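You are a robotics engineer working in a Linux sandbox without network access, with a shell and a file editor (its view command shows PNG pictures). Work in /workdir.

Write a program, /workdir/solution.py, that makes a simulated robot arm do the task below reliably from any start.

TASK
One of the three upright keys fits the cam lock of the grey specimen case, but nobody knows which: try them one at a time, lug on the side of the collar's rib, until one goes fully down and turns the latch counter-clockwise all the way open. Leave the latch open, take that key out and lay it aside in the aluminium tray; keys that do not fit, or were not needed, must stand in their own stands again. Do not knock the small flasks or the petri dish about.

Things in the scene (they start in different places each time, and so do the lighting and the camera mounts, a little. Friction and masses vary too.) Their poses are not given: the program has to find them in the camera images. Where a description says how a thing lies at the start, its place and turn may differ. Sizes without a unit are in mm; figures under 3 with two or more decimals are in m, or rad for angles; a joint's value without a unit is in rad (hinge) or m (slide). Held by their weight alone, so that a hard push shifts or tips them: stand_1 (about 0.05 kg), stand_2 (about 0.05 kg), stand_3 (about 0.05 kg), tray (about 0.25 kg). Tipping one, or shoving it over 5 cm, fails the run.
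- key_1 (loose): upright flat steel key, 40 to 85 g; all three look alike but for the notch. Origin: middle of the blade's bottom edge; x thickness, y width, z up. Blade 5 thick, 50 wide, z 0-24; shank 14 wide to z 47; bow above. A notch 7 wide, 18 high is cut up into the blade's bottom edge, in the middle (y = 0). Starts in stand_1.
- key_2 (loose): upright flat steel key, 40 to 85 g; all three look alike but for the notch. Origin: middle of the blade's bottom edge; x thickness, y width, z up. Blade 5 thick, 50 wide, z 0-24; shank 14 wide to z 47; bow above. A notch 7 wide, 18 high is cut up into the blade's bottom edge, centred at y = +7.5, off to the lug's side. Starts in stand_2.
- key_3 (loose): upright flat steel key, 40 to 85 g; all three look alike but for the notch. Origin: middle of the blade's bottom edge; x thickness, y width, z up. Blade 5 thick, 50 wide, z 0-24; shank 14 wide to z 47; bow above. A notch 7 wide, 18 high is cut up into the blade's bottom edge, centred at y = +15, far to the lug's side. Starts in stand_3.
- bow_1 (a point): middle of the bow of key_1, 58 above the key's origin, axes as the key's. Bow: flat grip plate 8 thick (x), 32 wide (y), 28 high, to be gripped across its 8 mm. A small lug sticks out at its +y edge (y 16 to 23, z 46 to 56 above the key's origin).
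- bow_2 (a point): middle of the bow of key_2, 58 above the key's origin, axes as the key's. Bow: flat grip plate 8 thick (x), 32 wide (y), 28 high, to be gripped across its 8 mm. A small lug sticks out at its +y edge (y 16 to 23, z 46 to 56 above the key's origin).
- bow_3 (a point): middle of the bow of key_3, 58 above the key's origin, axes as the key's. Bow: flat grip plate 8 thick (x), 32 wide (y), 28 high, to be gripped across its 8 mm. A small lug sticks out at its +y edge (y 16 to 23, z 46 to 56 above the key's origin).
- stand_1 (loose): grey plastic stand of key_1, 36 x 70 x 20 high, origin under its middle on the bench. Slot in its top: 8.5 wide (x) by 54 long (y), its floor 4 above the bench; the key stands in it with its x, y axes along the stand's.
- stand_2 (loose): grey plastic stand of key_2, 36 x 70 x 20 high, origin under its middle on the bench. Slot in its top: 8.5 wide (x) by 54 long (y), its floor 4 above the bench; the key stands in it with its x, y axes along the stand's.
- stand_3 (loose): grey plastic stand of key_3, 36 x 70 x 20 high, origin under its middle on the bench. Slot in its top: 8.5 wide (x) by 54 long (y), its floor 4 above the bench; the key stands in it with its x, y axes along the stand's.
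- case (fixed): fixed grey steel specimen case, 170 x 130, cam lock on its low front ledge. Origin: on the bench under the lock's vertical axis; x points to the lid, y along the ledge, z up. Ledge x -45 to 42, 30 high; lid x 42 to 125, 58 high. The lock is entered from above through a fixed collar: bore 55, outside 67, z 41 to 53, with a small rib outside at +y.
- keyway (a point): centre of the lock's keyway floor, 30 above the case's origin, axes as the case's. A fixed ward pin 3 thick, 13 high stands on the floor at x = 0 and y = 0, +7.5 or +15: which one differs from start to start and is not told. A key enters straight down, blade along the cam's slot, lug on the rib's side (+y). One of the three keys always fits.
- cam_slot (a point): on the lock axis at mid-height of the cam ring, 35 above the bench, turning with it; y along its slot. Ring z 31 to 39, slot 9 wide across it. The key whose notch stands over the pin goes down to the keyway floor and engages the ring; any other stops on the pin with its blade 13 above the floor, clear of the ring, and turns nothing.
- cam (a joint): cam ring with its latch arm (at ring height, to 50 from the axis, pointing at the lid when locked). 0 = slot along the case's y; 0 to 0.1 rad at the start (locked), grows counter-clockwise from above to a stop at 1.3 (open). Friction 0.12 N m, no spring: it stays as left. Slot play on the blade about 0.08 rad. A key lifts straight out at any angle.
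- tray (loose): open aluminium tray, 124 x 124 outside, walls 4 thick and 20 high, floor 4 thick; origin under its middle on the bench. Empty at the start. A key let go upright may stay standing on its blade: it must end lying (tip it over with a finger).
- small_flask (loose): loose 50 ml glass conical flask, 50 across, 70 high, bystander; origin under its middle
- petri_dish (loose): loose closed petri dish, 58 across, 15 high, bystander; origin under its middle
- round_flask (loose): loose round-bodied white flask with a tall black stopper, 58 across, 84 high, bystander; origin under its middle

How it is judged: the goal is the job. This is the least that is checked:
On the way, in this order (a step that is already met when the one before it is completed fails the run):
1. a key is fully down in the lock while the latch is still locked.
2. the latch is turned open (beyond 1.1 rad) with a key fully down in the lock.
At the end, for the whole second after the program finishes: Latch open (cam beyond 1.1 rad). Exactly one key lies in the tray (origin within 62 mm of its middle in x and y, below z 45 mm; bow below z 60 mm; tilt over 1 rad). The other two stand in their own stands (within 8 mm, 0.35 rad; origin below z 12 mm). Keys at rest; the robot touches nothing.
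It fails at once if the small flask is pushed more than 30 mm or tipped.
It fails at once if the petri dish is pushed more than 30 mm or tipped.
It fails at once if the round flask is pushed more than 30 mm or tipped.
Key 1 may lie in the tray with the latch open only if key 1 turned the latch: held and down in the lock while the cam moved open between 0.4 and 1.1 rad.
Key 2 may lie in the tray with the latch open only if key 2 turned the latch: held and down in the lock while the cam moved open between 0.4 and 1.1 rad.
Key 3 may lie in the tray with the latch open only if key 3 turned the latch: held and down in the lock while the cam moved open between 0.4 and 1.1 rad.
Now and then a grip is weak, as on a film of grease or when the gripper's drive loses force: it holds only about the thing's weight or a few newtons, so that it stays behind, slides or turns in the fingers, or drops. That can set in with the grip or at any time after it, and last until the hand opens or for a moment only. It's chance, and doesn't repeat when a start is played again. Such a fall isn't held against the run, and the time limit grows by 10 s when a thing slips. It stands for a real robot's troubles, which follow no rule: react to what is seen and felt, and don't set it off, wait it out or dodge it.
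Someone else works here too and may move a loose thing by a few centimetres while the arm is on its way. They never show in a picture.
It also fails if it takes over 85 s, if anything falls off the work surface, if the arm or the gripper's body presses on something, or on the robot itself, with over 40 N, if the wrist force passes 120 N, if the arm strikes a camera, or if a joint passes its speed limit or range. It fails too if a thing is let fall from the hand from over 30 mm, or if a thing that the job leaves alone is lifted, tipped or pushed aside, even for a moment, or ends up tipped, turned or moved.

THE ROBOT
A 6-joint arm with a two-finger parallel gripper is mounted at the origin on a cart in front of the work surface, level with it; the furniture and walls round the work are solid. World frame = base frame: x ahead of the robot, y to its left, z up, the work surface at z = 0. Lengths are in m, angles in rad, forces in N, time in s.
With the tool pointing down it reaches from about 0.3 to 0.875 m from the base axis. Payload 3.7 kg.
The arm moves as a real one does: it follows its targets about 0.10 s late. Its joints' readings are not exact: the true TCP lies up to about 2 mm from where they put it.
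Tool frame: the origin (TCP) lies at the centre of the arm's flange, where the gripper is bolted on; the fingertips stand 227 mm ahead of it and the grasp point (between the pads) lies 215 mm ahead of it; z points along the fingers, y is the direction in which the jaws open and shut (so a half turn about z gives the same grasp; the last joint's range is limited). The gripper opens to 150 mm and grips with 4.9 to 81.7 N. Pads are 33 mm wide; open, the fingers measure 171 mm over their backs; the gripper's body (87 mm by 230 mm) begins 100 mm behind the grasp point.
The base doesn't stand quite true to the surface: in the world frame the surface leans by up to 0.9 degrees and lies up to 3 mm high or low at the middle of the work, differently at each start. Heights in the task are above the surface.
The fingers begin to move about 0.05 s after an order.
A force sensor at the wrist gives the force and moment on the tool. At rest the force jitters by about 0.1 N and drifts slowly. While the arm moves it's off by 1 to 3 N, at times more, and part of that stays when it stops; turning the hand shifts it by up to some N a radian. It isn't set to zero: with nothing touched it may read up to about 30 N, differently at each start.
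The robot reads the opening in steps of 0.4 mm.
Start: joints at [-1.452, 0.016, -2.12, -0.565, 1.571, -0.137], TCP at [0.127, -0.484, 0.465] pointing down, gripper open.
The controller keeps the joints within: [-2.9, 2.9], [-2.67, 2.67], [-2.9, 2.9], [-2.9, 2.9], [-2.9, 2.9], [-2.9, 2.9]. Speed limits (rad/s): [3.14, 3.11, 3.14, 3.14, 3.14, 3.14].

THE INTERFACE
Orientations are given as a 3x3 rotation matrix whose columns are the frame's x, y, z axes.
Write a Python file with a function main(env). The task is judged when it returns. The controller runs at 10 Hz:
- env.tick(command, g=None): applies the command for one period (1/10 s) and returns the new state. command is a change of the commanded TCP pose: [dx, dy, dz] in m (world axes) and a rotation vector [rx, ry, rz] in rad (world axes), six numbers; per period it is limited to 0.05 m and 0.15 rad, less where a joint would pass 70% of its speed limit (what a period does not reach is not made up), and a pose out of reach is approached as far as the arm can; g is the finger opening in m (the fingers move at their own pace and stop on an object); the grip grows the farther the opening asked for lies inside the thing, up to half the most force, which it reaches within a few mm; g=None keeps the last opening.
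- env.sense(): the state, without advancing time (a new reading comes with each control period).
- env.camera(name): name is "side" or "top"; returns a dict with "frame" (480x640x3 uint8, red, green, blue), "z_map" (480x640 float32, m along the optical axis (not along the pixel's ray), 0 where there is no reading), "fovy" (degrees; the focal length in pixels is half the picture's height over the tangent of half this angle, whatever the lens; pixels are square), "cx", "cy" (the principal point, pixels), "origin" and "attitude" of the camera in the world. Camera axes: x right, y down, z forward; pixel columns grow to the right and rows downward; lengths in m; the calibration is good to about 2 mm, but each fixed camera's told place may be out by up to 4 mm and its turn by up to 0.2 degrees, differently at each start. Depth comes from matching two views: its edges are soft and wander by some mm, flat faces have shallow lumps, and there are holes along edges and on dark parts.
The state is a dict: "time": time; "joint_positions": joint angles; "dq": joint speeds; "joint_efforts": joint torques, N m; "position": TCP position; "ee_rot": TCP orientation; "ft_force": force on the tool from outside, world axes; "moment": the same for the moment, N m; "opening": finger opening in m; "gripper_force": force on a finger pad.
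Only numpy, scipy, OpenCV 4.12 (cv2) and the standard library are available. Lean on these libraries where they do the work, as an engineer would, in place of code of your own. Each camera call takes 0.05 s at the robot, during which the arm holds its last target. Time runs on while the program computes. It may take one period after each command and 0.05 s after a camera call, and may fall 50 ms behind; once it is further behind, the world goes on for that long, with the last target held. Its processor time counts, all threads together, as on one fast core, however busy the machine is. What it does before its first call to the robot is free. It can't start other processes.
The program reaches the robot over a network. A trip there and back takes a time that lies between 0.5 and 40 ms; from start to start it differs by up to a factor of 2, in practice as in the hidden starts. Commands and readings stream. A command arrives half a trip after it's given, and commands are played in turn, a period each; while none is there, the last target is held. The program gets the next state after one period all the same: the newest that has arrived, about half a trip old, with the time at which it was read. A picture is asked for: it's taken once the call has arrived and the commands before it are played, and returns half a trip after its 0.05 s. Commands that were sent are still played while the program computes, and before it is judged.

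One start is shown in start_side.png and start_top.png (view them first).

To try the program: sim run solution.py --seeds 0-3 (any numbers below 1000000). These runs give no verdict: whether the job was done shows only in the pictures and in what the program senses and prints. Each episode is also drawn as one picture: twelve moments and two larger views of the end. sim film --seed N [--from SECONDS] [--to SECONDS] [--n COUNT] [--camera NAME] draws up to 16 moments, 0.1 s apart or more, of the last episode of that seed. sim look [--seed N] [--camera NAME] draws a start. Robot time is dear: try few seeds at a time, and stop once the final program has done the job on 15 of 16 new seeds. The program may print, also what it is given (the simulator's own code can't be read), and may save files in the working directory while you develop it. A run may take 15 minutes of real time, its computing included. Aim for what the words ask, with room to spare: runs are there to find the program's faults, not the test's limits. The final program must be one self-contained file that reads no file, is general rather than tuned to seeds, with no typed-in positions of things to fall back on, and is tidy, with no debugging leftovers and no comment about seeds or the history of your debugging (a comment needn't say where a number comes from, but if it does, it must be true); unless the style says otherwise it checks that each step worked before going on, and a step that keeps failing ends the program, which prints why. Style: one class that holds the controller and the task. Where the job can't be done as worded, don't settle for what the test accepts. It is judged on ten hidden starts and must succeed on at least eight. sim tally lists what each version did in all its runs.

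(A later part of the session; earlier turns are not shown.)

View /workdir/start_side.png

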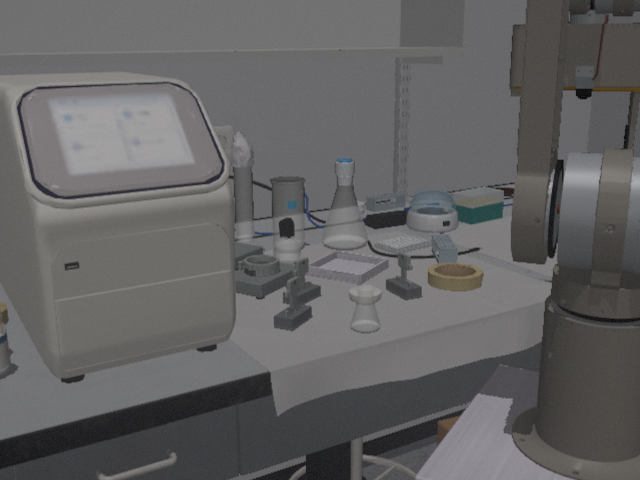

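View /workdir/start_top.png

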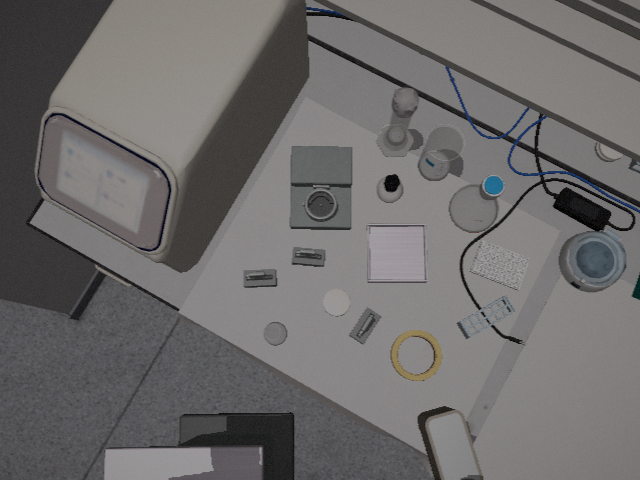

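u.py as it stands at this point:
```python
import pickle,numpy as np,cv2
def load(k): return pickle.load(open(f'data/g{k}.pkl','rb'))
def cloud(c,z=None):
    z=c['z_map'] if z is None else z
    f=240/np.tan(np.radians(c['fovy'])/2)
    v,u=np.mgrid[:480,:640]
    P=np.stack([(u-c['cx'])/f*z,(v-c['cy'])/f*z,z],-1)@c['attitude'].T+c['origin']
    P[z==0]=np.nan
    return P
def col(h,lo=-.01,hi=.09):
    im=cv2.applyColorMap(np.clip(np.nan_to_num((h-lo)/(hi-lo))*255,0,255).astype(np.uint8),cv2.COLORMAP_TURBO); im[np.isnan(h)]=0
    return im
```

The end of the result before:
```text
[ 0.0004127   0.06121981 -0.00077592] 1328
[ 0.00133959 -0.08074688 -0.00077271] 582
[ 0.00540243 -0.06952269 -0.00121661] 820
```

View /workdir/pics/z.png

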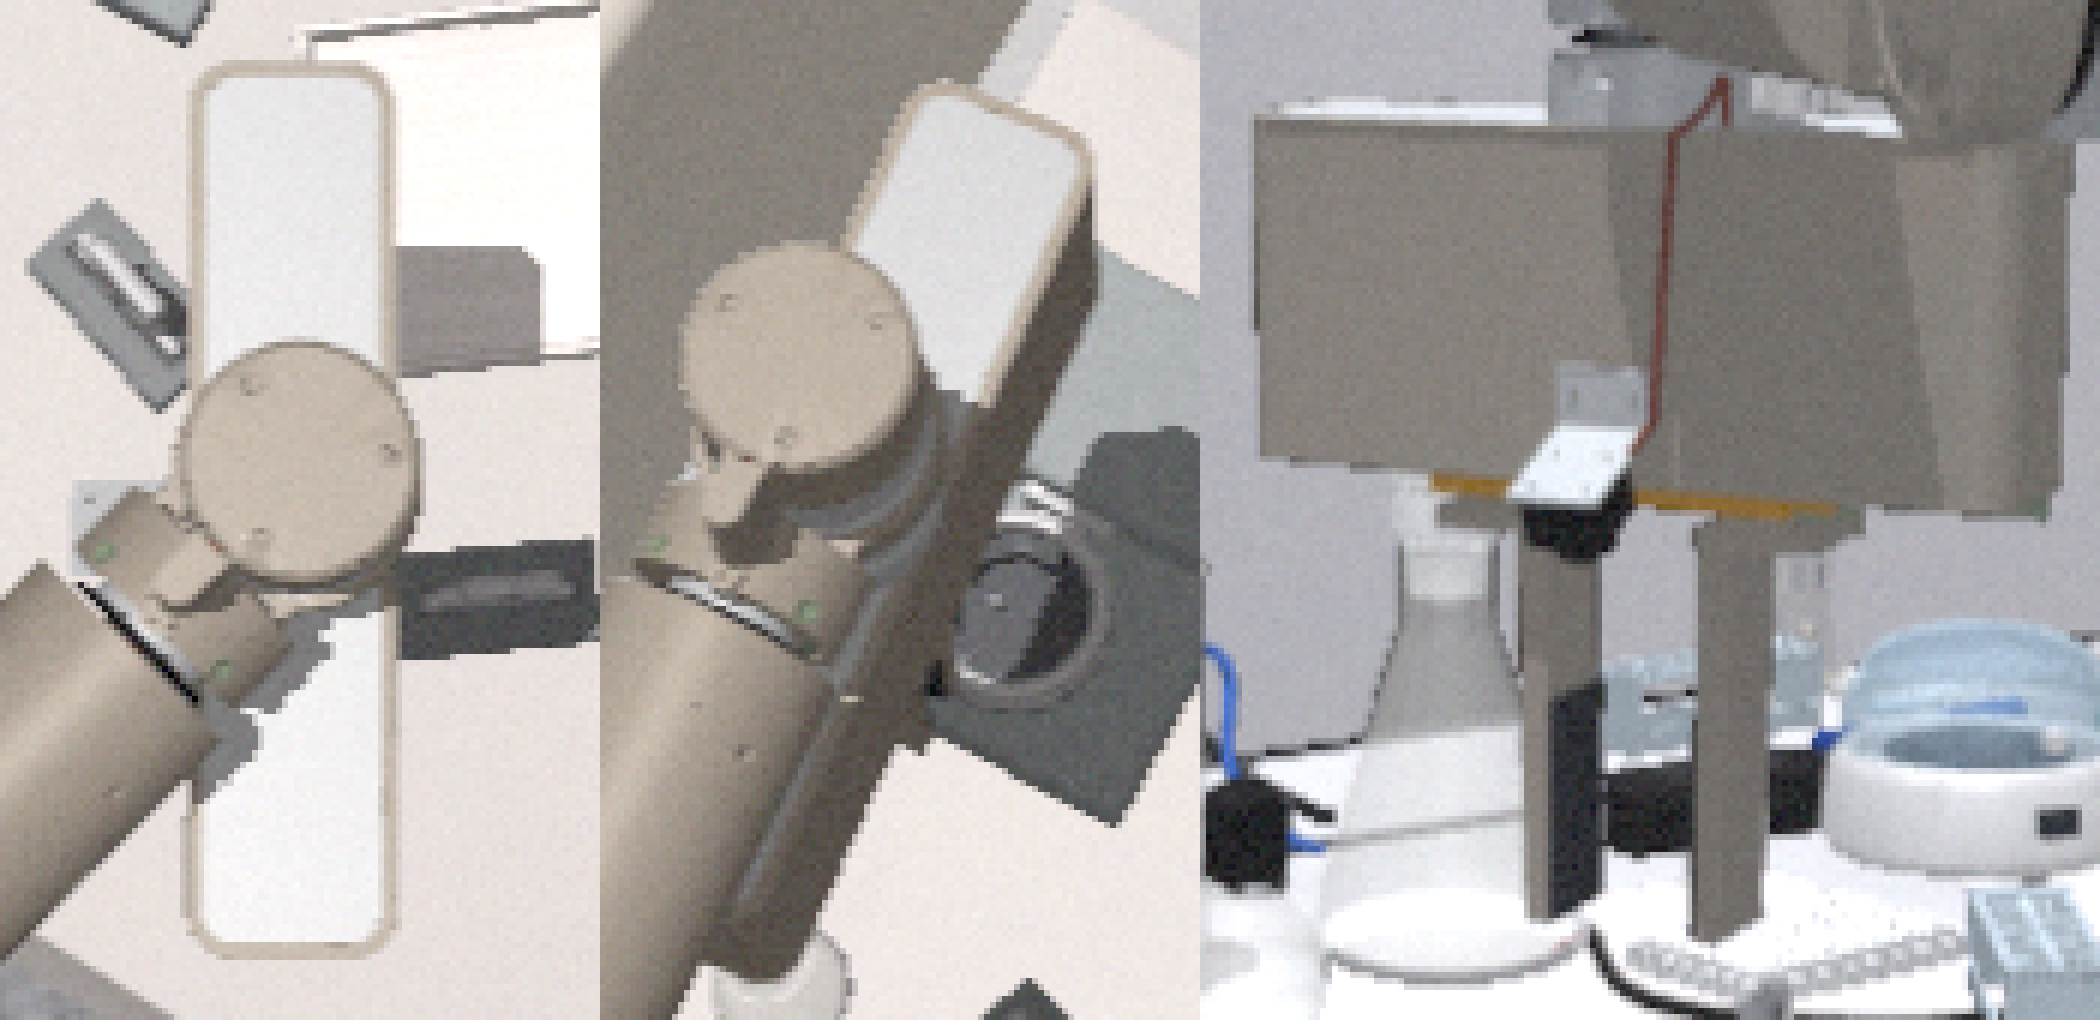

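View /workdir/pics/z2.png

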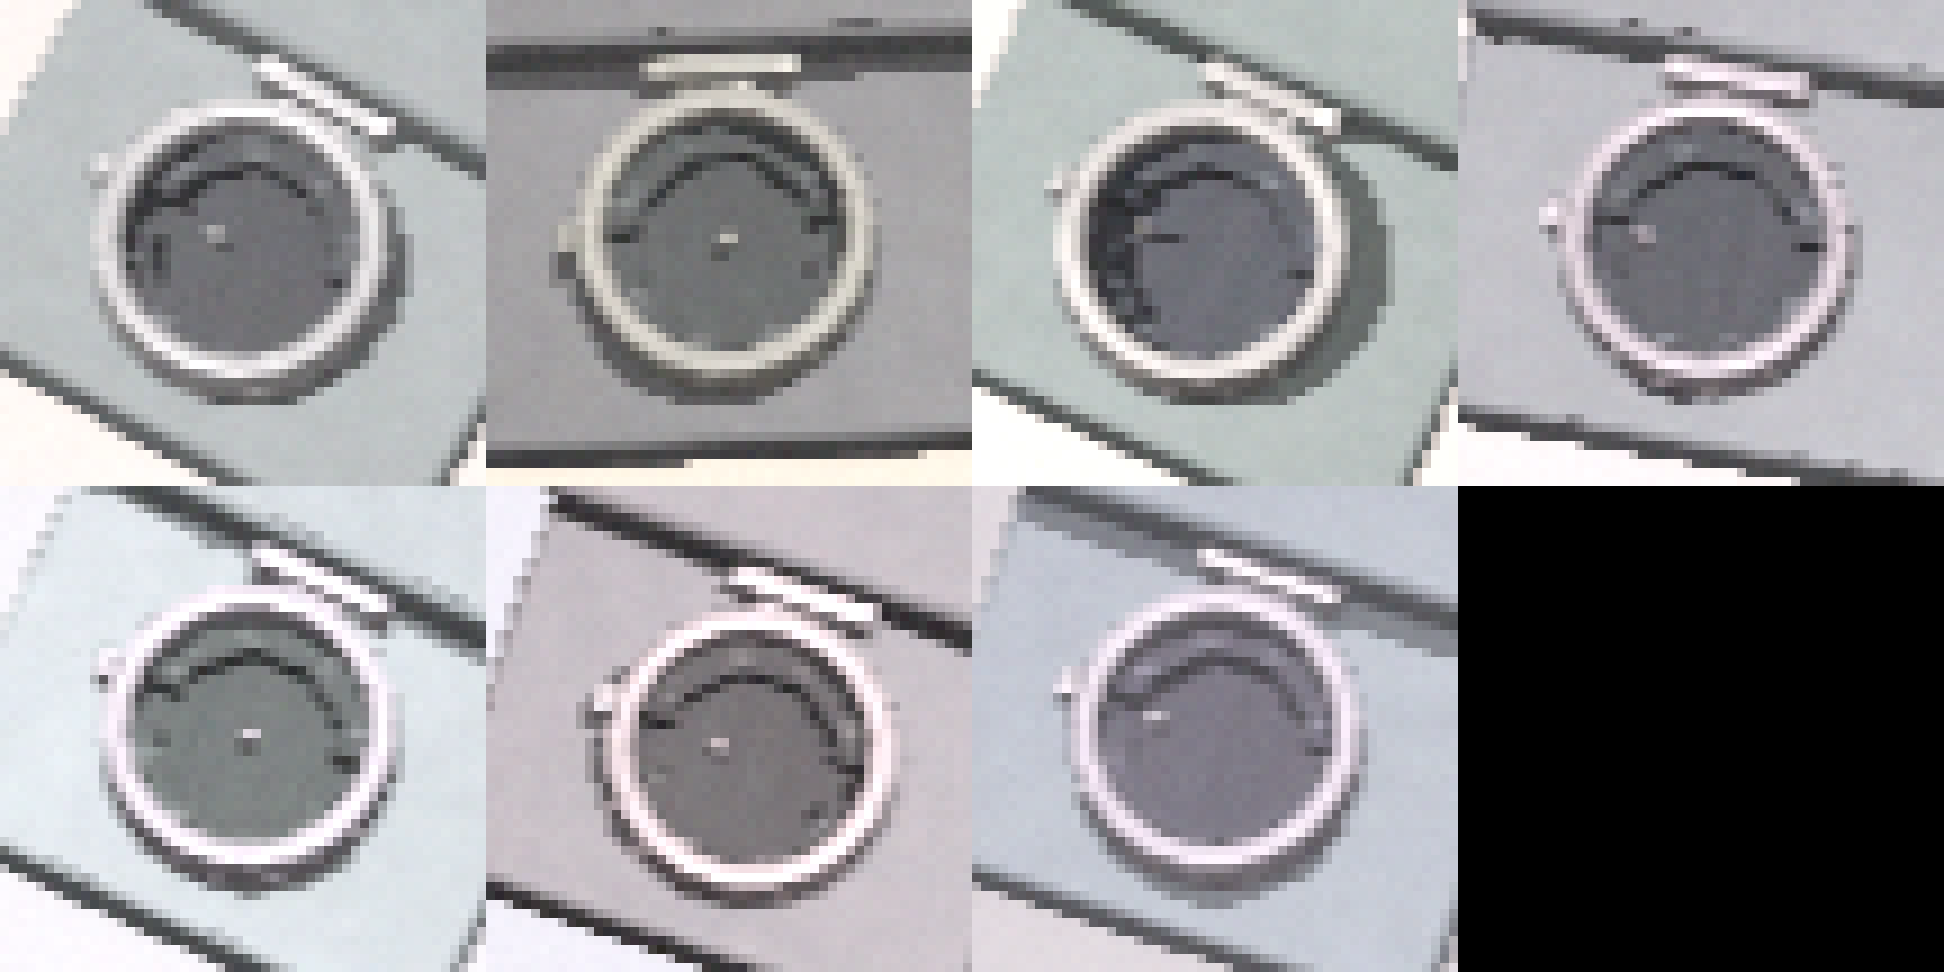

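```bash
cd /workdir; cat > p1.py <<'E'
from u import *
import time
from scipy import ndimage as ni
CELL=.004; X0,Y0=.2,-.7; NX,NY=175,250
def hmap(d):
    c=d['top'][0];Z=np.array([x['z_map'] for x in d['top']]); z=Z.sum(0)/np.maximum((Z>0).sum(0),1)
    P=cloud(c,z); Q=P[::3,::3].reshape(-1,3); Q=Q[np.isfinite(Q[:,0])]
    Q=Q[(np.hypot(Q[:,0],Q[:,1])>.3)&(np.hypot(Q[:,0],Q[:,1])<.875)]
    A=np.c_[Q[:,:2],np.ones(len(Q))]; w=np.zeros(3)
    for t in(.015,.008,.005,.004,.004):
        m=abs(Q[:,2]-A@w)<t; w=np.linalg.lstsq(A[m],Q[m,2],rcond=None)[0]
    h=P[...,2]-P[...,0]*w[0]-P[...,1]*w[1]-w[2]
    return P,h,w
ims=[]
for k in range(6):
    P,h,w=hmap(load(k)); print(np.degrees(w[:2]),w@[.5,-.3,1]); ims.append(col(cv2.GaussianBlur(np.nan_to_num(h),(0,0),1.5),-.006,.012))
cv2.imwrite('pics/z.png',np.vstack([np.hstack(ims[:3]),np.hstack(ims[3:])]))
E
python3 p1.py
```

View /workdir/pics/z.png

```text
[-0.01787269  0.4803586 ] 0.002123370321927643
[-0.76208687  0.08490635] -0.00357431962931731
[0.28362408 0.66929555] -0.0032205719391645007
[0.80918828 0.08021479] -0.00803134792107654
[-0.51673061 -0.22758722] 0.0003326415709200849
[-0.03945104  0.70536774] -0.0017300207430731756
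```

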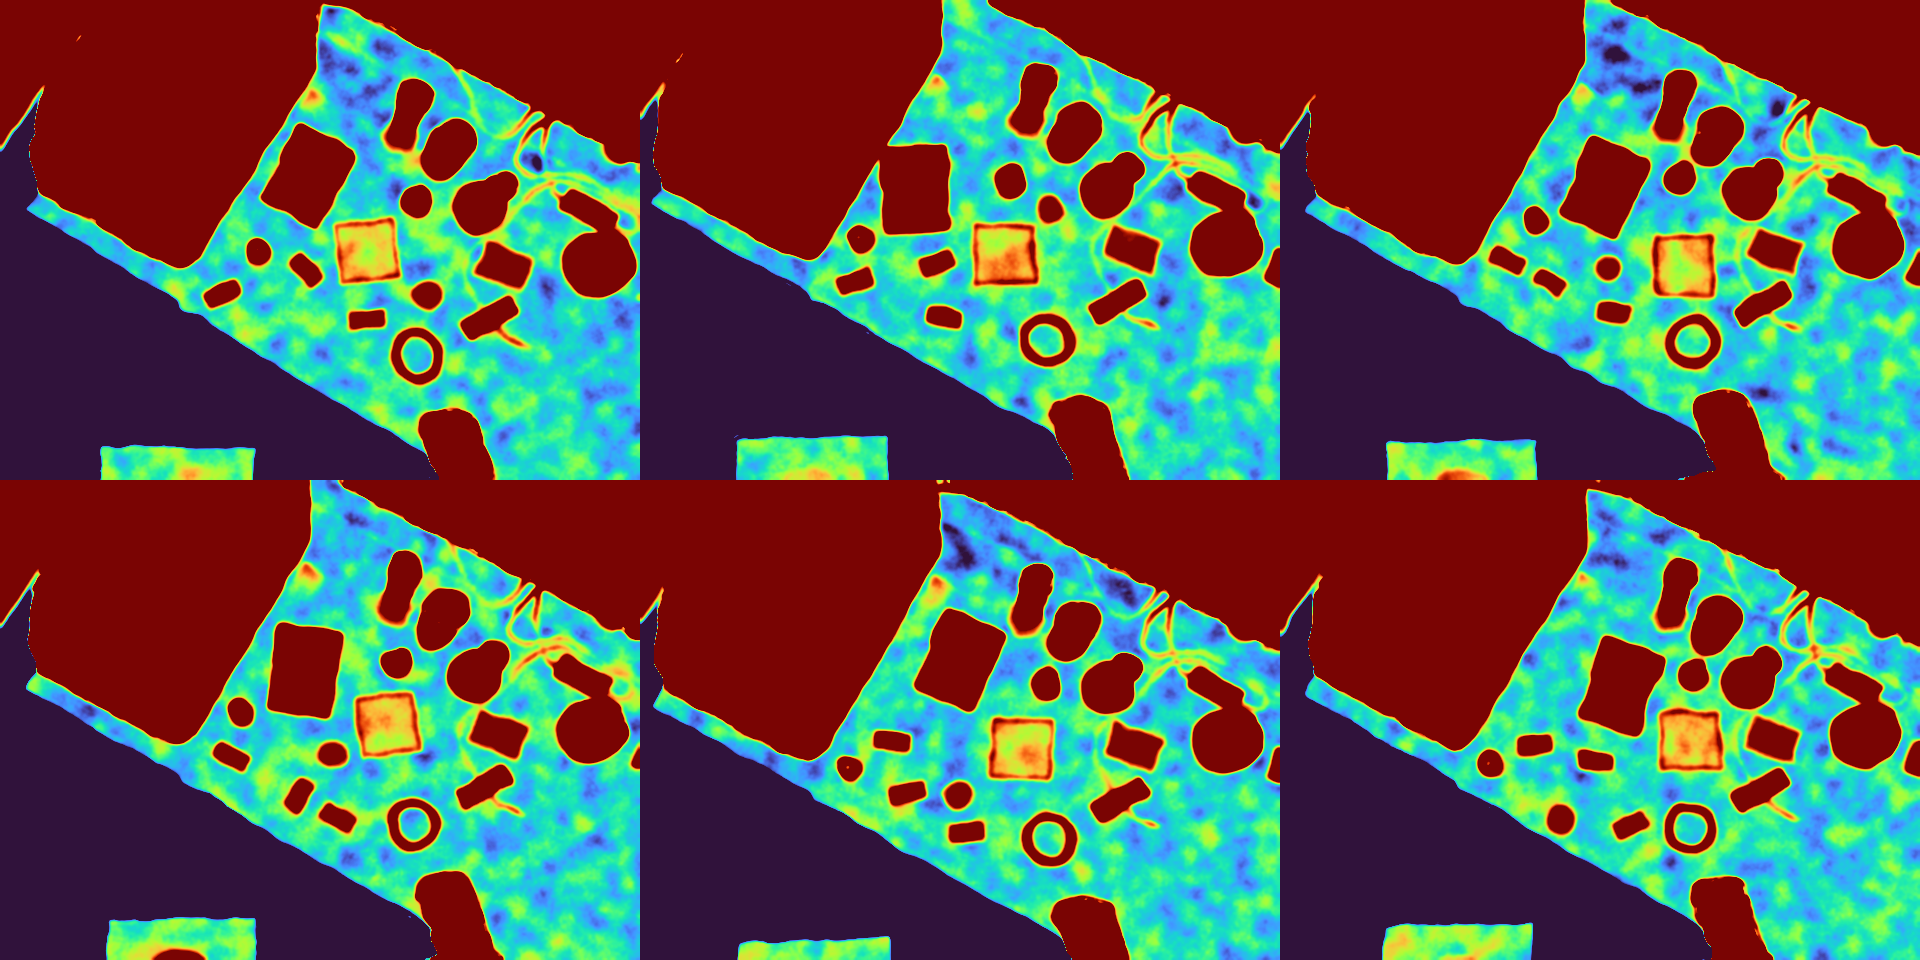

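```bash
cd /workdir; cat > part_vision.py <<'E'
"""Try three keys in a cam lock, open the latch and lay the fitting key in the tray.

Poses are kept in the bench frame (z = 0 on the work surface). Things are found
roughly in the top camera's depth map and then fitted to its colour picture. The
camera is tied to the arm by finding the hand's top plate in the same picture,
the side camera watches the key in the fingers, and the height at which a key
stops in the lock tells whether it fits.
"""
from types import SimpleNamespace

import cv2
import numpy as np
from scipy import ndimage
from scipy.optimize import least_squares
from scipy.spatial.transform import Rotation

MM = 1e-3
UP = np.array([0.0, 0.0, 1.0])

# Shapes as boxes (x0, x1, y0, y1, z0, z1) in mm, each in its thing's own frame.
BLADE = (-2.5, 2.5, -25, 25, 0, 24)
SHANK = (-2.5, 2.5, -7, 7, 24, 44)
BOW = (-4, 4, -16, 16, 44, 72)
LUG = (-3, 3, 16, 23, 46, 56)
STAND = (-18, 18, -35, 35, 0, 20)
SLOT = (-4.25, 4.25, -27, 27, 20, 20)
LEDGE = (-45, 42, -65, 65, 0, 30)
LID = (42, 125, -65, 65, 0, 58)

# Heights above the bench, and the collar's bore.
SLOT_FLOOR, STAND_TOP, TRAY_FLOOR = 4 * MM, 20 * MM, 4 * MM
COLLAR_TOP, PIN_TOP, RING_TOP, KEYWAY = 53 * MM, 43 * MM, 39 * MM, 30 * MM
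BORE_RADIUS = 27.5 * MM

# The light plate on top of the hand: half sizes along the tool's x and y.
PLATE = (23 * MM, 111 * MM)

# Height map over the arm's reach: corner, cell size and number of cells.
MAP_CORNER, MAP_CELL, MAP_SHAPE = np.array([0.1, -0.8]), 4 * MM, (210, 300)


# ---------------------------------------------------------------- geometry

def pose(position=(0, 0, 0), rotvec=(0, 0, 0)):
    matrix = np.eye(4)
    matrix[:3, :3] = cv2.Rodrigues(np.asarray(rotvec, float))[0]
    matrix[:3, 3] = position
    return matrix


def flat(x, y, yaw, z=0.0):
    """Upright pose on the bench."""
    return pose((x, y, z), (0, 0, yaw))


def yaw_of(matrix):
    return np.arctan2(matrix[1, 0], matrix[0, 0])


def apply(matrix, points):
    return np.asarray(points) @ matrix[:3, :3].T + matrix[:3, 3]


def between(a, b):
    """Shift and rotation vector, in the common frame, that lead from pose a to b."""
    turn = Rotation.from_matrix(b[:3, :3] @ a[:3, :3].T).as_rotvec()
    return np.r_[b[:3, 3] - a[:3, 3], turn]


def moved(matrix, step):
    """The inverse of between(); the step may leave out the rotation."""
    result = matrix.copy()
    result[:3, 3] += step[:3]
    if len(step) > 3:
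        result[:3, :3] = pose(rotvec=step[3:])[:3, :3] @ matrix[:3, :3]
    return result


def inside(box, x, y):
    return (x >= box[0]) & (x <= box[1]) & (y >= box[2]) & (y <= box[3])


def corners(box):
    return np.array([(x, y, z) for x in box[:2] for y in box[2:4] for z in box[4:]]) * MM


# ---------------------------------------------------------------- pictures

def make_view(shots, world_to_bench):
    """Average of a camera's shots, with the camera's pose in the bench frame."""
    first = shots[0]
    depths = np.array([shot["z_map"] for shot in shots])
    readings = (depths > 0).sum(0, dtype=np.float32)
    camera = pose(first["origin"])
    camera[:3, :3] = first["attitude"]
    return SimpleNamespace(
        rgb=np.mean([shot["frame"] for shot in shots], 0, dtype=np.float32),
        depth=depths.sum(0) / np.maximum(readings, 1),
        focal=depths.shape[1] / 2 / np.tan(np.radians(first["fovy"]) / 2),
        centre=np.array([first["cx"], first["cy"]]),
        camera=world_to_bench @ camera)


def project(view, points):
    local = (points - view.camera[:3, 3]) @ view.camera[:3, :3]
    return view.centre + view.focal * local[..., :2] / local[..., 2:]


def cloud(view, stride=1):
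    v, u = np.nonzero(view.depth[::stride, ::stride])
    v, u = v * stride, u * stride
    z = view.depth[v, u]
    xy = (np.c_[u, v] - view.centre) * (z / view.focal)[:, None]
    return apply(view.camera, np.c_[xy, z])


def sample(image, pixels):
    return cv2.remap(image, pixels.astype(np.float32), None, cv2.INTER_LINEAR,
                     borderMode=cv2.BORDER_REPLICATE)


def window(view, points, margin):
    """Slices of the picture that hold the points."""
    pixels = project(view, points)
    size = np.array(view.depth.shape[::-1])
    low = np.clip(pixels.min(0) - margin, 0, size - 2).astype(int)
    high = np.clip(pixels.max(0) + margin + 1, low + 2, size).astype(int)
    return np.s_[low[1]:high[1], low[0]:high[0]]


def fit_bench(view):
    """Pose of the work surface, from a view in the world frame."""
    points = cloud(view, 3)
    reach = np.hypot(points[:, 0], points[:, 1])
    points = points[(reach > 0.3) & (reach < 0.875)]
    design = np.c_[points[:, :2], np.ones(len(points))]
    plane = np.zeros(3)
    for band in (20, 10, 6, 4, 4):
        near = abs(points[:, 2] - design @ plane) < band * MM
        plane = np.linalg.lstsq(design[near], points[near, 2], rcond=None)[0]
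    return pose((0, 0, plane[2]), (plane[1], -plane[0], 0))


def height_map(view):
    """Mean height in each cell, in mm; unseen cells take their nearest neighbour's."""
    points = cloud(view)
    cells = np.rint((points[:, :2] - MAP_CORNER) / MAP_CELL).astype(int)
    keep = ((cells >= 0) & (cells < MAP_SHAPE)).all(1)
    index = np.ravel_multi_index(cells[keep].T, MAP_SHAPE)
    size = MAP_SHAPE[0] * MAP_SHAPE[1]
    count = np.bincount(index, minlength=size).reshape(MAP_SHAPE)
    total = np.bincount(index, np.maximum(points[keep, 2], -4 * MM), size).reshape(MAP_SHAPE)
    nearest = ndimage.distance_transform_edt(count == 0, return_distances=False, return_indices=True)
    return (total / np.maximum(count, 1) / MM)[tuple(nearest)].astype(np.float32)


def match_shape(heights, shape, radius, yaws, ceiling, count=1):
    """Best places of a shape in a height map, as (rms misfit in mm, pose).

    shape(x, y) gives the expected heights, NaN where anything may stand.
    """
    heights = np.minimum(heights, ceiling)
    half = int(radius / MAP_CELL)
    x, y = np.mgrid[-half:half + 1, -half:half + 1] * MAP_CELL / MM
    misfits = []
    for yaw in yaws:
        c, s = np.cos(yaw), np.sin(yaw)
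        template = shape(c * x + s * y, c * y - s * x).astype(np.float32)
        mask = np.isfinite(template).astype(np.float32)
        template = cv2.GaussianBlur(np.nan_to_num(template), (0, 0), 0.7)
        misfits.append(cv2.matchTemplate(heights, template, cv2.TM_SQDIFF, mask=mask) / mask.sum())
    best, turn = np.min(misfits, 0), np.argmin(misfits, 0)
    found = []
    for _ in range(count):
        i, j = np.unravel_index(best.argmin(), best.shape)
        place = MAP_CORNER + (np.array([i, j]) + half) * MAP_CELL
        found.append((np.sqrt(max(best[i, j], 0)), flat(*place, yaws[turn[i, j]])))
        cv2.circle(best, (int(j), int(i)), half, 1e9, -1)
    return found


def case_shape(x, y):
    height = np.select([np.hypot(x, y) < 33, inside(LEDGE, x, y), inside(LID, x, y)], [41, 30, 58], 0.0)
    return np.where(inside((-57, 137, -73, 73), x, y), height, np.nan)


def stand_shape(x, y):
    height = np.select([inside((-5, 5, -19, 19), x, y), inside(STAND, x, y)], [62, 20], 0.0)
    return np.where(inside((-28, 28, -43, 43), x, y), height, np.nan)


def tray_shape(x, y):
    ring = np.maximum(abs(x), abs(y))
    return np.select([ring < 56, ring < 64, ring < 74], [6, 13, 0], np.nan)


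def fit_edges(view, image, outline, start, searches):
    """Fit an outline to the edges in a one-channel image.

    outline(params) gives points and the directions in which the image falls
    there. Returns the parameters and which of the points lie on an edge.
    """
    params = np.array(start, float)
    for reach in searches:
        points, normals = outline(params)
        pixels = project(view, points)
        across = project(view, points + normals * MM) - pixels
        across /= np.linalg.norm(across, axis=1, keepdims=True)
        offsets = np.arange(-reach - 1, reach + 1.1, 0.25)
        profile = sample(image, pixels[:, None] + offsets[:, None] * across[:, None])
        fall = -ndimage.gaussian_filter1d(profile, 2.5, axis=1, order=1)
        peak = 1 + fall[:, 1:-1].argmax(1)
        before, strength, after = (fall[np.arange(len(peak)), peak + i] for i in (-1, 0, 1))
        fine = np.clip((after - before) / np.maximum(4 * strength - 2 * (before + after), 1e-9), -1, 1)
        edges = pixels + (offsets[peak] + 0.25 * fine)[:, None] * across
        strong = strength > 0.3 * np.percentile(strength, 75)

        def misfit(p):
            return ((project(view, outline(p)[0]) - edges) * across).sum(1)

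        params = least_squares(lambda p: misfit(p)[strong], params, loss="cauchy",
                               f_scale=max(0.4, reach / 5), x_scale="jac", max_nfev=12).x
    return params, strong & (abs(misfit(params)) < 0.8)


def segments(*lines):
    """Points and normals along straight edges, each (start, end, normal) in mm."""
    points = [np.linspace(a, b, int(np.linalg.norm(np.subtract(a, b)) / 2)) for a, b, _ in lines]
    normals = [np.tile(line[2], (len(p), 1)) for line, p in zip(lines, points)]
    return np.vstack(points) * MM, np.vstack(normals).astype(float)


def fit_case(view, rough):
    """Pose of the case: the turn from its straight edges, the place from the bore."""
    grey = np.log(view.rgb.mean(2) + 5)
    angles = np.linspace(0, 2 * np.pi, 90, endpoint=False)
    radial = np.c_[np.cos(angles), np.sin(angles), 0 * angles]
    (x, y, radius), on_bore = fit_edges(
        view, grey, lambda p: (radial * p[2] + (p[0], p[1], COLLAR_TOP), -radial),
        (*rough[:2, 3], BORE_RADIUS), (5, 2, 1))
    if on_bore.mean() < 0.6 or abs(radius - BORE_RADIUS) > 2 * MM:
        raise RuntimeError("the lock's collar is not where the case should have it")

    # The lid's front edge and the ledge's, both lit from above with a darker face below.
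    points, normals = segments(((42, -60, 58), (42, 60, 58), (-1, 0, 0)),
                               ((-45, -60, 30), (-45, 60, 30), (-1, 0, 0)))

    def fronts(p):
        case = flat(x, y, p[0])
        shifts = np.where(points[:, :1] > 0, p[1], p[2])
        return apply(case, points + normals * shifts), normals @ case[:3, :3].T

    (yaw, *_), on_front = fit_edges(view, grey, fronts, (yaw_of(rough), 0, 0), (5, 2, 1))
    if on_front.mean() < 0.4:
        raise RuntimeError("the case's edges cannot be made out")
    return flat(x, y, yaw)


def fit_plate(view, flange):
    """How far the camera sees the hand's top plate from the flange's pose, or None."""
    w, h = PLATE[0] / MM, PLATE[1] / MM
    lines = [((side * w, end * 45, 0), (side * w, end * (h - 10), 0), (side, 0, 0))
             for side in (-1, 1) for end in (-1, 1)]
    lines += [((9 - w, end * h, 0), (w - 9, end * h, 0), (0, end, 0)) for end in (-1, 1)] * 2
    points, normals = segments(*lines)

    # Depth gives the plate's height and tells which parts the arm hides.
    inner = apply(flange, points - normals * 13 * MM)
    distance = (inner - view.camera[:3, 3]) @ view.camera[:3, 2]
    rise = distance - sample(view.depth, project(view, inner)[None])[0]
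    seen = abs(rise) < 15 * MM
    if seen.sum() < 40:
        return None
    lift = np.median(rise[seen])
    points, normals = apply(flange, points[seen]), normals[seen]
    ends = normals[:, 1] != 0
    normals = normals @ flange[:3, :3].T

    # The plate is bluer than its rim, in the light as in the shade.
    blueness = np.log((view.rgb[..., 2] + 3) / (view.rgb[..., 0] + 3))
    shift, on_edge = fit_edges(view, blueness, lambda p: (points + (*p, lift), normals), (0, 0), (7, 2, 1))
    if (on_edge & ends).sum() < 14 or (on_edge & ~ends).sum() < 25:
        return None
    return np.r_[shift, lift]


# Corner numbers, as corners() lists them, round each face of a box: -x, +x, -y, +y, top.
FACES = np.array([(0, 1, 3, 2), (4, 6, 7, 5), (0, 4, 5, 1), (2, 3, 7, 6), (1, 5, 7, 3)])
FACE_AXIS = np.array([0, 0, 1, 1, 2])


def draw_boxes(view, pixels, solids, shades):
    """Share of each pixel that each shade covers; the last row is the background's.

    solids are (pose, box, shade), from back to front. A box's x, y and top
    faces take the shades shade, shade + 1 and shade + 2.
    """
    cover = np.zeros((shades + 1, len(pixels)), np.float32)
    cover[-1] = 1
    for frame, box, shade in solids:
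        quads = project(view, apply(frame, corners(box)))[FACES].astype(np.float32)
        sides = np.roll(quads, -1, 1) - quads
        facing = sides[:, 0, 0] * sides[:, 1, 1] - sides[:, 0, 1] * sides[:, 1, 0] < -1e-3
        quads, sides = quads[facing], sides[facing]
        inward = sides[..., ::-1] * np.float32([1, -1]) / np.linalg.norm(sides, axis=2, keepdims=True)
        distance = inward @ pixels.T - (inward * quads).sum(2, keepdims=True)
        edge = np.clip(distance / 1.3 + 0.5, 0, 1)
        faces = np.maximum(edge[:, 0] + edge[:, 2] - 1, 0) * np.maximum(edge[:, 1] + edge[:, 3] - 1, 0)
        cover *= np.maximum(1 - faces.sum(0), 0)
        cover[shade + FACE_AXIS[facing]] += faces
    return cover


def fit_boxes(view, area, model, start, spread, background=None, rounds=8):
    """Fit a model made of boxes, with free face colours, to a part of the picture.

    spread says how far each parameter is likely to lie from its start. Returns
    the parameters and each pixel's remaining colour error.
    """
    v, u = np.mgrid[area]
    pixels = np.c_[u.ravel(), v.ravel()].astype(np.float32)
    colours = view.rgb[area].reshape(-1, 3)
    start, spread = np.array(start, float), np.array(spread, float)
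    shades = 3 + max(solid[2] for solid in model(start))
    scale = 0.06 * colours.mean()
    behind = 0 if background is None else background.rgb[area].reshape(-1, 3)

    def error(params, weights):
        cover = draw_boxes(view, pixels, model(params), shades)
        wanted = colours - cover[-1][:, None] * behind
        if background is not None:
            cover = cover[:-1]
        weighted = cover * weights
        palette = np.linalg.solve(weighted @ cover.T + 1e-3 * np.eye(len(cover)), weighted @ wanted)
        return (wanted - cover.T @ palette) / scale

    params, weights = start.copy(), np.ones(len(pixels), np.float32)
    for widening in np.geomspace(16, 1, rounds):
        weights = 1 / (1 + (error(params, weights) ** 2).mean(1) / widening)
        residual = error(params, weights)
        slopes = np.array([((error(params + step, weights) - residual) * 50).ravel()
                           for step in np.diag(spread / 50)])
        weighted = slopes * np.repeat(weights, 3) / 10
        params -= 1.4 * spread * np.linalg.solve(
            weighted @ slopes.T + np.eye(len(params)),
            weighted @ residual.ravel() + (params - start) / spread)
    return params, np.log1p((error(params, weights) ** 2).mean(1))


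def key_solids(view, key, shade, sunk=0):
    """The key's boxes from back to front; its lowest `sunk` mm are hidden."""
    lug_in_front = apply(np.linalg.inv(key), view.camera[:3, 3])[1] > 16 * MM
    head = (BOW, LUG) if lug_in_front else (LUG, BOW)
    return [(key, box, shade) for box in (BLADE[:4] + (sunk, BLADE[5]), SHANK, *head)]


def stand_solids(view, stand, key=None):
    solids = [(stand, STAND, 0), (stand, SLOT, 1 + 2)]
    if key is not None:
        solids += key_solids(view, key, 6, sunk=(STAND_TOP - SLOT_FLOOR) / MM)
    return solids


def stand_area(view, stand, margin, with_key=True):
    points = np.vstack([corners(STAND), corners(BOW) + SLOT_FLOOR * UP][:1 + with_key])
    return window(view, apply(stand, points), margin)


def fit_stand(view, rough):
    """Pose of a stand and of the key in it, and the misfit of that model."""
    def poses(p):
        stand = flat(*p[:3])
        return stand, stand @ pose((p[3], p[4], SLOT_FLOOR))

    params, misfit = fit_boxes(
        view, stand_area(view, rough, 4), lambda p: stand_solids(view, *poses(p)),
        (*rough[:2, 3], yaw_of(rough), 0, 0), (5 * MM, 5 * MM, 0.15, 1 * MM, 1 * MM))
    return *poses(params), misfit.sum()
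E
cat > t1.py <<'E'
from u import load,col
from part_vision import *
import time,sys
cv2.setNumThreads(1)
np.set_printoptions(precision=3,suppress=True,linewidth=200)
tiles=[]
for k in range(8):
    d=load(k); t=time.process_time()
    v=make_view(d['top'],np.eye(4)); B=fit_bench(v); v.camera=np.linalg.inv(B)@v.camera
    H=height_map(v); t1=time.process_time()
    cs=match_shape(H,case_shape,.156,np.arange(36)*np.pi/18,80,2)
    st=match_shape(H,stand_shape,.052,np.arange(18)*np.pi/18,80,5)
    tr=match_shape(H,tray_shape,.104,np.arange(12)*np.pi/24,25,2);t2=time.process_time()
    print(k,'case',np.array([c[0] for c in cs]),'stand',np.array([c[0] for c in st]),'tray',np.array([c[0] for c in tr]),tr[0][1][:2,3])
    c=fit_case(v,cs[0][1]); print('  case',c[:2,3],yaw_of(c),between(cs[0][1],c));t3=time.process_time()
    for _,s in st[:3]:
        if abs(yaw_of(s))>np.pi/2: s=s@flat(0,0,np.pi)
        a=fit_stand(v,s); b=fit_stand(v,s@flat(0,0,np.pi))
        print('  stand',a[0][:2,3],'%.3f'%yaw_of(a[0]),(np.linalg.inv(a[0])@a[1])[:2,3]*1e3,between(s,a[0])[[0,1,5]],between(a[0],b[0]@flat(0,0,np.pi))[[0,1,5]]*1e3,'%.1f %.1f'%(a[2],b[2]-a[2]))
    print('  t',t1-t,t2-t1,t3-t2,time.process_time()-t3)
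E
OMP_NUM_THREADS=1 OPENBLAS_NUM_THREADS=1 python3 t1.py
```

```text
0 case [ 8.572 25.332] stand [ 4.602  4.698  5.866 11.261 11.364] tray [2.019 6.15 ] [ 0.544 -0.376]
  case [ 0.659 -0.234] -0.4950082622961037 [-0.005 -0.002  0.     0.     0.     0.029]
  stand [ 0.399 -0.375] 0.094 [1.004 0.597] [-0.001 -0.003  0.094] [-0.039  0.086 -1.761] 469.8 11.3
  stand [ 0.5   -0.249] -0.839 [ 0.787 -0.386] [-0.004 -0.001 -0.141] [ 0.003  0.041 -0.995] 526.7 38.6
  stand [ 0.451 -0.079] 0.436 [-0.158  0.352] [-0.001 -0.003 -0.088] [-0.012 -0.029 -0.441] 720.1 52.3
  t 0.09365626500000002 0.40361398299999995 0.02961614900000009 0.43201036699999995
1 case [10.7   23.725] stand [ 4.495  4.551  5.298 11.133 11.605] tray [2.812 5.518] [ 0.5   -0.388]
  case [ 0.593 -0.209] 0.018813046289158523 [-0.003 -0.001  0.     0.     0.     0.019]
  stand [ 0.375 -0.264] -0.181 [-0.292  0.081] [-0.001 -0.004 -0.007] [-0.045  0.08  -2.928] 725.4 21.7
  stand [ 0.484 -0.251] 0.339 [-0.402  0.456] [-0.    -0.003 -0.011] [-0.025  0.068  0.734] 617.2 39.7
  stand [ 0.451 -0.083] 0.347 [-0.415  0.616] [-0.001 -0.003 -0.002] [-0.01  -0.027 -0.917] 653.7 47.9
  t 0.076838073 0.39863601299999996 0.025246498999999867 0.41617079800000023
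2 case [ 9.35  20.914] stand [ 4.764  4.89   5.622 11.407 11.666] tray [3.014 5.926] [ 0.488 -0.464]
  case [ 0.618 -0.285] -0.4514896949301284 [-0.006 -0.001  0.     0.     0.     0.072]
  stand [ 0.395 -0.314] -0.135 [-0.516  0.466] [-0.001 -0.002  0.04 ] [-0.041  0.118  0.342] 511.0 13.5
  stand [ 0.51  -0.096] -0.541 [0.827 0.188] [-0.002 -0.004 -0.017] [ 0.018  0.019 -0.429] 803.5 27.8
  stand [ 0.46  -0.184] -0.588 [3.548 0.482] [-0.004  0.    -0.065] [-0.014  0.038 -0.948] 824.8 -1.2
  t 0.05889385399999991 0.3923817399999998 0.02796677900000022 0.4408267590000001
3 case [ 9.711 21.16 ] stand [ 4.089  4.234  4.787 11.795 11.911] tray [1.918 6.075] [ 0.536 -0.432]
  case [ 0.606 -0.252] -0.17783748647409028 [-0.006 -0.004  0.     0.     0.    -0.003]
  stand [ 0.47  -0.105] -0.533 [-0.78  -0.443] [-0.002 -0.005 -0.01 ] [-0.162 -0.473  3.633] 509.9 -16.9
  stand [ 0.342 -0.323] -0.573 [-0.251 -0.044] [ 0.002  0.001 -0.05 ] [-0.174  0.37  -7.785] 409.6 -2.4
  stand [ 0.387 -0.244] 0.974 [-0.087 -0.147] [-0.001 -0.    -0.073] [-0.29  -0.335 -2.899] 375.4 2.5
  t 0.05893622899999995 0.36787554200000017 0.02988440300000006 0.45862009199999987
4 case [ 9.536 29.256] stand [ 3.282  5.226  6.107 11.66  11.716] tray [2.271 6.095] [ 0.508 -0.428]
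  case [ 0.655 -0.287] -0.45934563981411114 [-0.001  0.005  0.     0.     0.    -0.11 ]
  stand [ 0.341 -0.309] 0.025 [-0.604  0.868] [ 0.001 -0.001  0.025] [ 0.068  0.339 -3.17 ] 559.4 -11.4
  stand [ 0.424 -0.192] 0.209 [-0.32   0.096] [ 0.    -0.004  0.035] [-0.108  0.436  1.238] 696.5 86.6
  stand [ 0.53  -0.162] -0.147 [ 0.476 -0.472] [-0.002 -0.002 -0.147] [-0.001  0.003  3.172] 758.3 37.2
  t 0.06562531999999965 0.3587577150000003 0.029131057999999932 0.38119660300000024
5 case [ 8.892 21.715] stand [ 4.356  6.469  6.722 11.25  12.115] tray [2.738 6.58 ] [ 0.508 -0.484]
  case [ 0.583 -0.326] -0.3454107755832235 [-0.005 -0.002  0.     0.     0.     0.004]
  stand [ 0.334 -0.353] 0.381 [-0.99  -0.271] [ 0.002 -0.001  0.032] [-0.371  0.152 -2.334] 607.6 21.4
  stand [ 0.469 -0.283] -0.078 [-0.735  0.333] [ 0.001 -0.003  0.096] [-0.128 -0.022 -0.465] 567.6 57.7
  stand [ 0.504 -0.155] 0.090 [-0.719 -0.511] [-0.    -0.003  0.09 ] [-0.172 -0.067 -1.72 ] 655.3 58.4
  t 0.06753307099999972 0.2818732620000004 0.0188440209999996 0.25824653700000066
6 case [10.469 21.663] stand [ 4.195  4.754  5.435 10.992 11.629] tray [2.31 6.13] [ 0.528 -0.372]
  case [ 0.609 -0.227] -0.29199684096395934 [-0.003 -0.003  0.     0.     0.     0.057]
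  stand [ 0.363 -0.351] 0.028 [-0.588 -0.274] [-0.001  0.001  0.028] [-0.011 -0.024 -0.939] 586.4 16.4
  stand [ 0.421 -0.059] 0.155 [-0.305 -0.407] [ 0.001 -0.003 -0.02 ] [ 0.002  0.061 -0.116] 1098.4 41.0
  stand [ 0.51 -0.14] -0.006 [4.043 0.086] [-0.002 -0.004 -0.006] [-0.249 -0.235 28.74 ] 1047.4 -213.7
  t 0.045884443000000275 0.28746661099999926 0.017386969000000363 0.24656868799999998
7 case [ 8.97  27.185] stand [ 3.936  5.251  6.186 11.278 11.791] tray [2.231 5.805] [ 0.512 -0.504]
  case [ 0.664 -0.238] -0.3750326496065136 [-0.004  0.002  0.     0.     0.    -0.026]
  stand [ 0.375 -0.289] 0.069 [ 0.643 -0.65 ] [-0.001 -0.001 -0.105] [-0.106  0.008 -3.999] 541.9 4.1
  stand [ 0.477 -0.301] -0.087 [-0.21   0.265] [ 0.001 -0.001 -0.087] [-0.027  0.049  2.257] 669.0 45.8
  stand [ 0.504 -0.093] -0.278 [0.95  0.609] [-0.004 -0.005  0.071] [ 0.094 -0.164  8.54 ] 937.0 -110.5
  t 0.05698512999999927 0.281185056 0.018306486000000177 0.25666408100000027
```

```bash
cd /workdir; cat > t2.py <<'E'
from u import load,col
from part_vision import *
import time,sys
def synth(view,area,solids):
    v,u=np.mgrid[area]; px=np.c_[u.ravel(),v.ravel()].astype(np.float32); c=view.rgb[area].reshape(-1,3)
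    cov=draw_boxes(view,px,solids,9); pal=np.linalg.solve(cov@cov.T+1e-3*np.eye(10),cov@c)
    return (cov.T@pal).reshape(*v.shape,3)
def big(a,n=280):
    o=np.zeros((n,n+40,3),np.uint8); a=cv2.resize(np.clip(a[...,::-1]*1.6,0,255).astype(np.uint8),None,fx=6,fy=6,interpolation=cv2.INTER_NEAREST)[:n,:n+40]; o[:a.shape[0],:a.shape[1]]=a; return o
if __name__=='__main__':
  rows=[]
  for k in (3,6):
    d=load(k)
    v=make_view(d['top'],np.eye(4)); B=fit_bench(v); v.camera=np.linalg.inv(B)@v.camera
    sv=make_view(d['side'],np.linalg.inv(B))
    H=height_map(v)
    for _,s in match_shape(H,stand_shape,.052,np.arange(18)*np.pi/18,80,3):
        if abs(yaw_of(s))>np.pi/2: s=s@flat(0,0,np.pi)
        S,K,_=fit_stand(v,s); A=stand_area(v,s,4); A2=stand_area(sv,S,4); A3=window(sv,apply(K,corners((-4,4,-25,25,24,72))),8)
        rows.append(np.hstack([big(v.rgb[A]),big(synth(v,A,stand_solids(v,S,K))),big(sv.rgb[A3]),big(synth(sv,A3,stand_solids(sv,S,K)))]))
  cv2.imwrite('pics/z.png',np.vstack(rows))
E
python3 t2.py
```

View /workdir/pics/z.png

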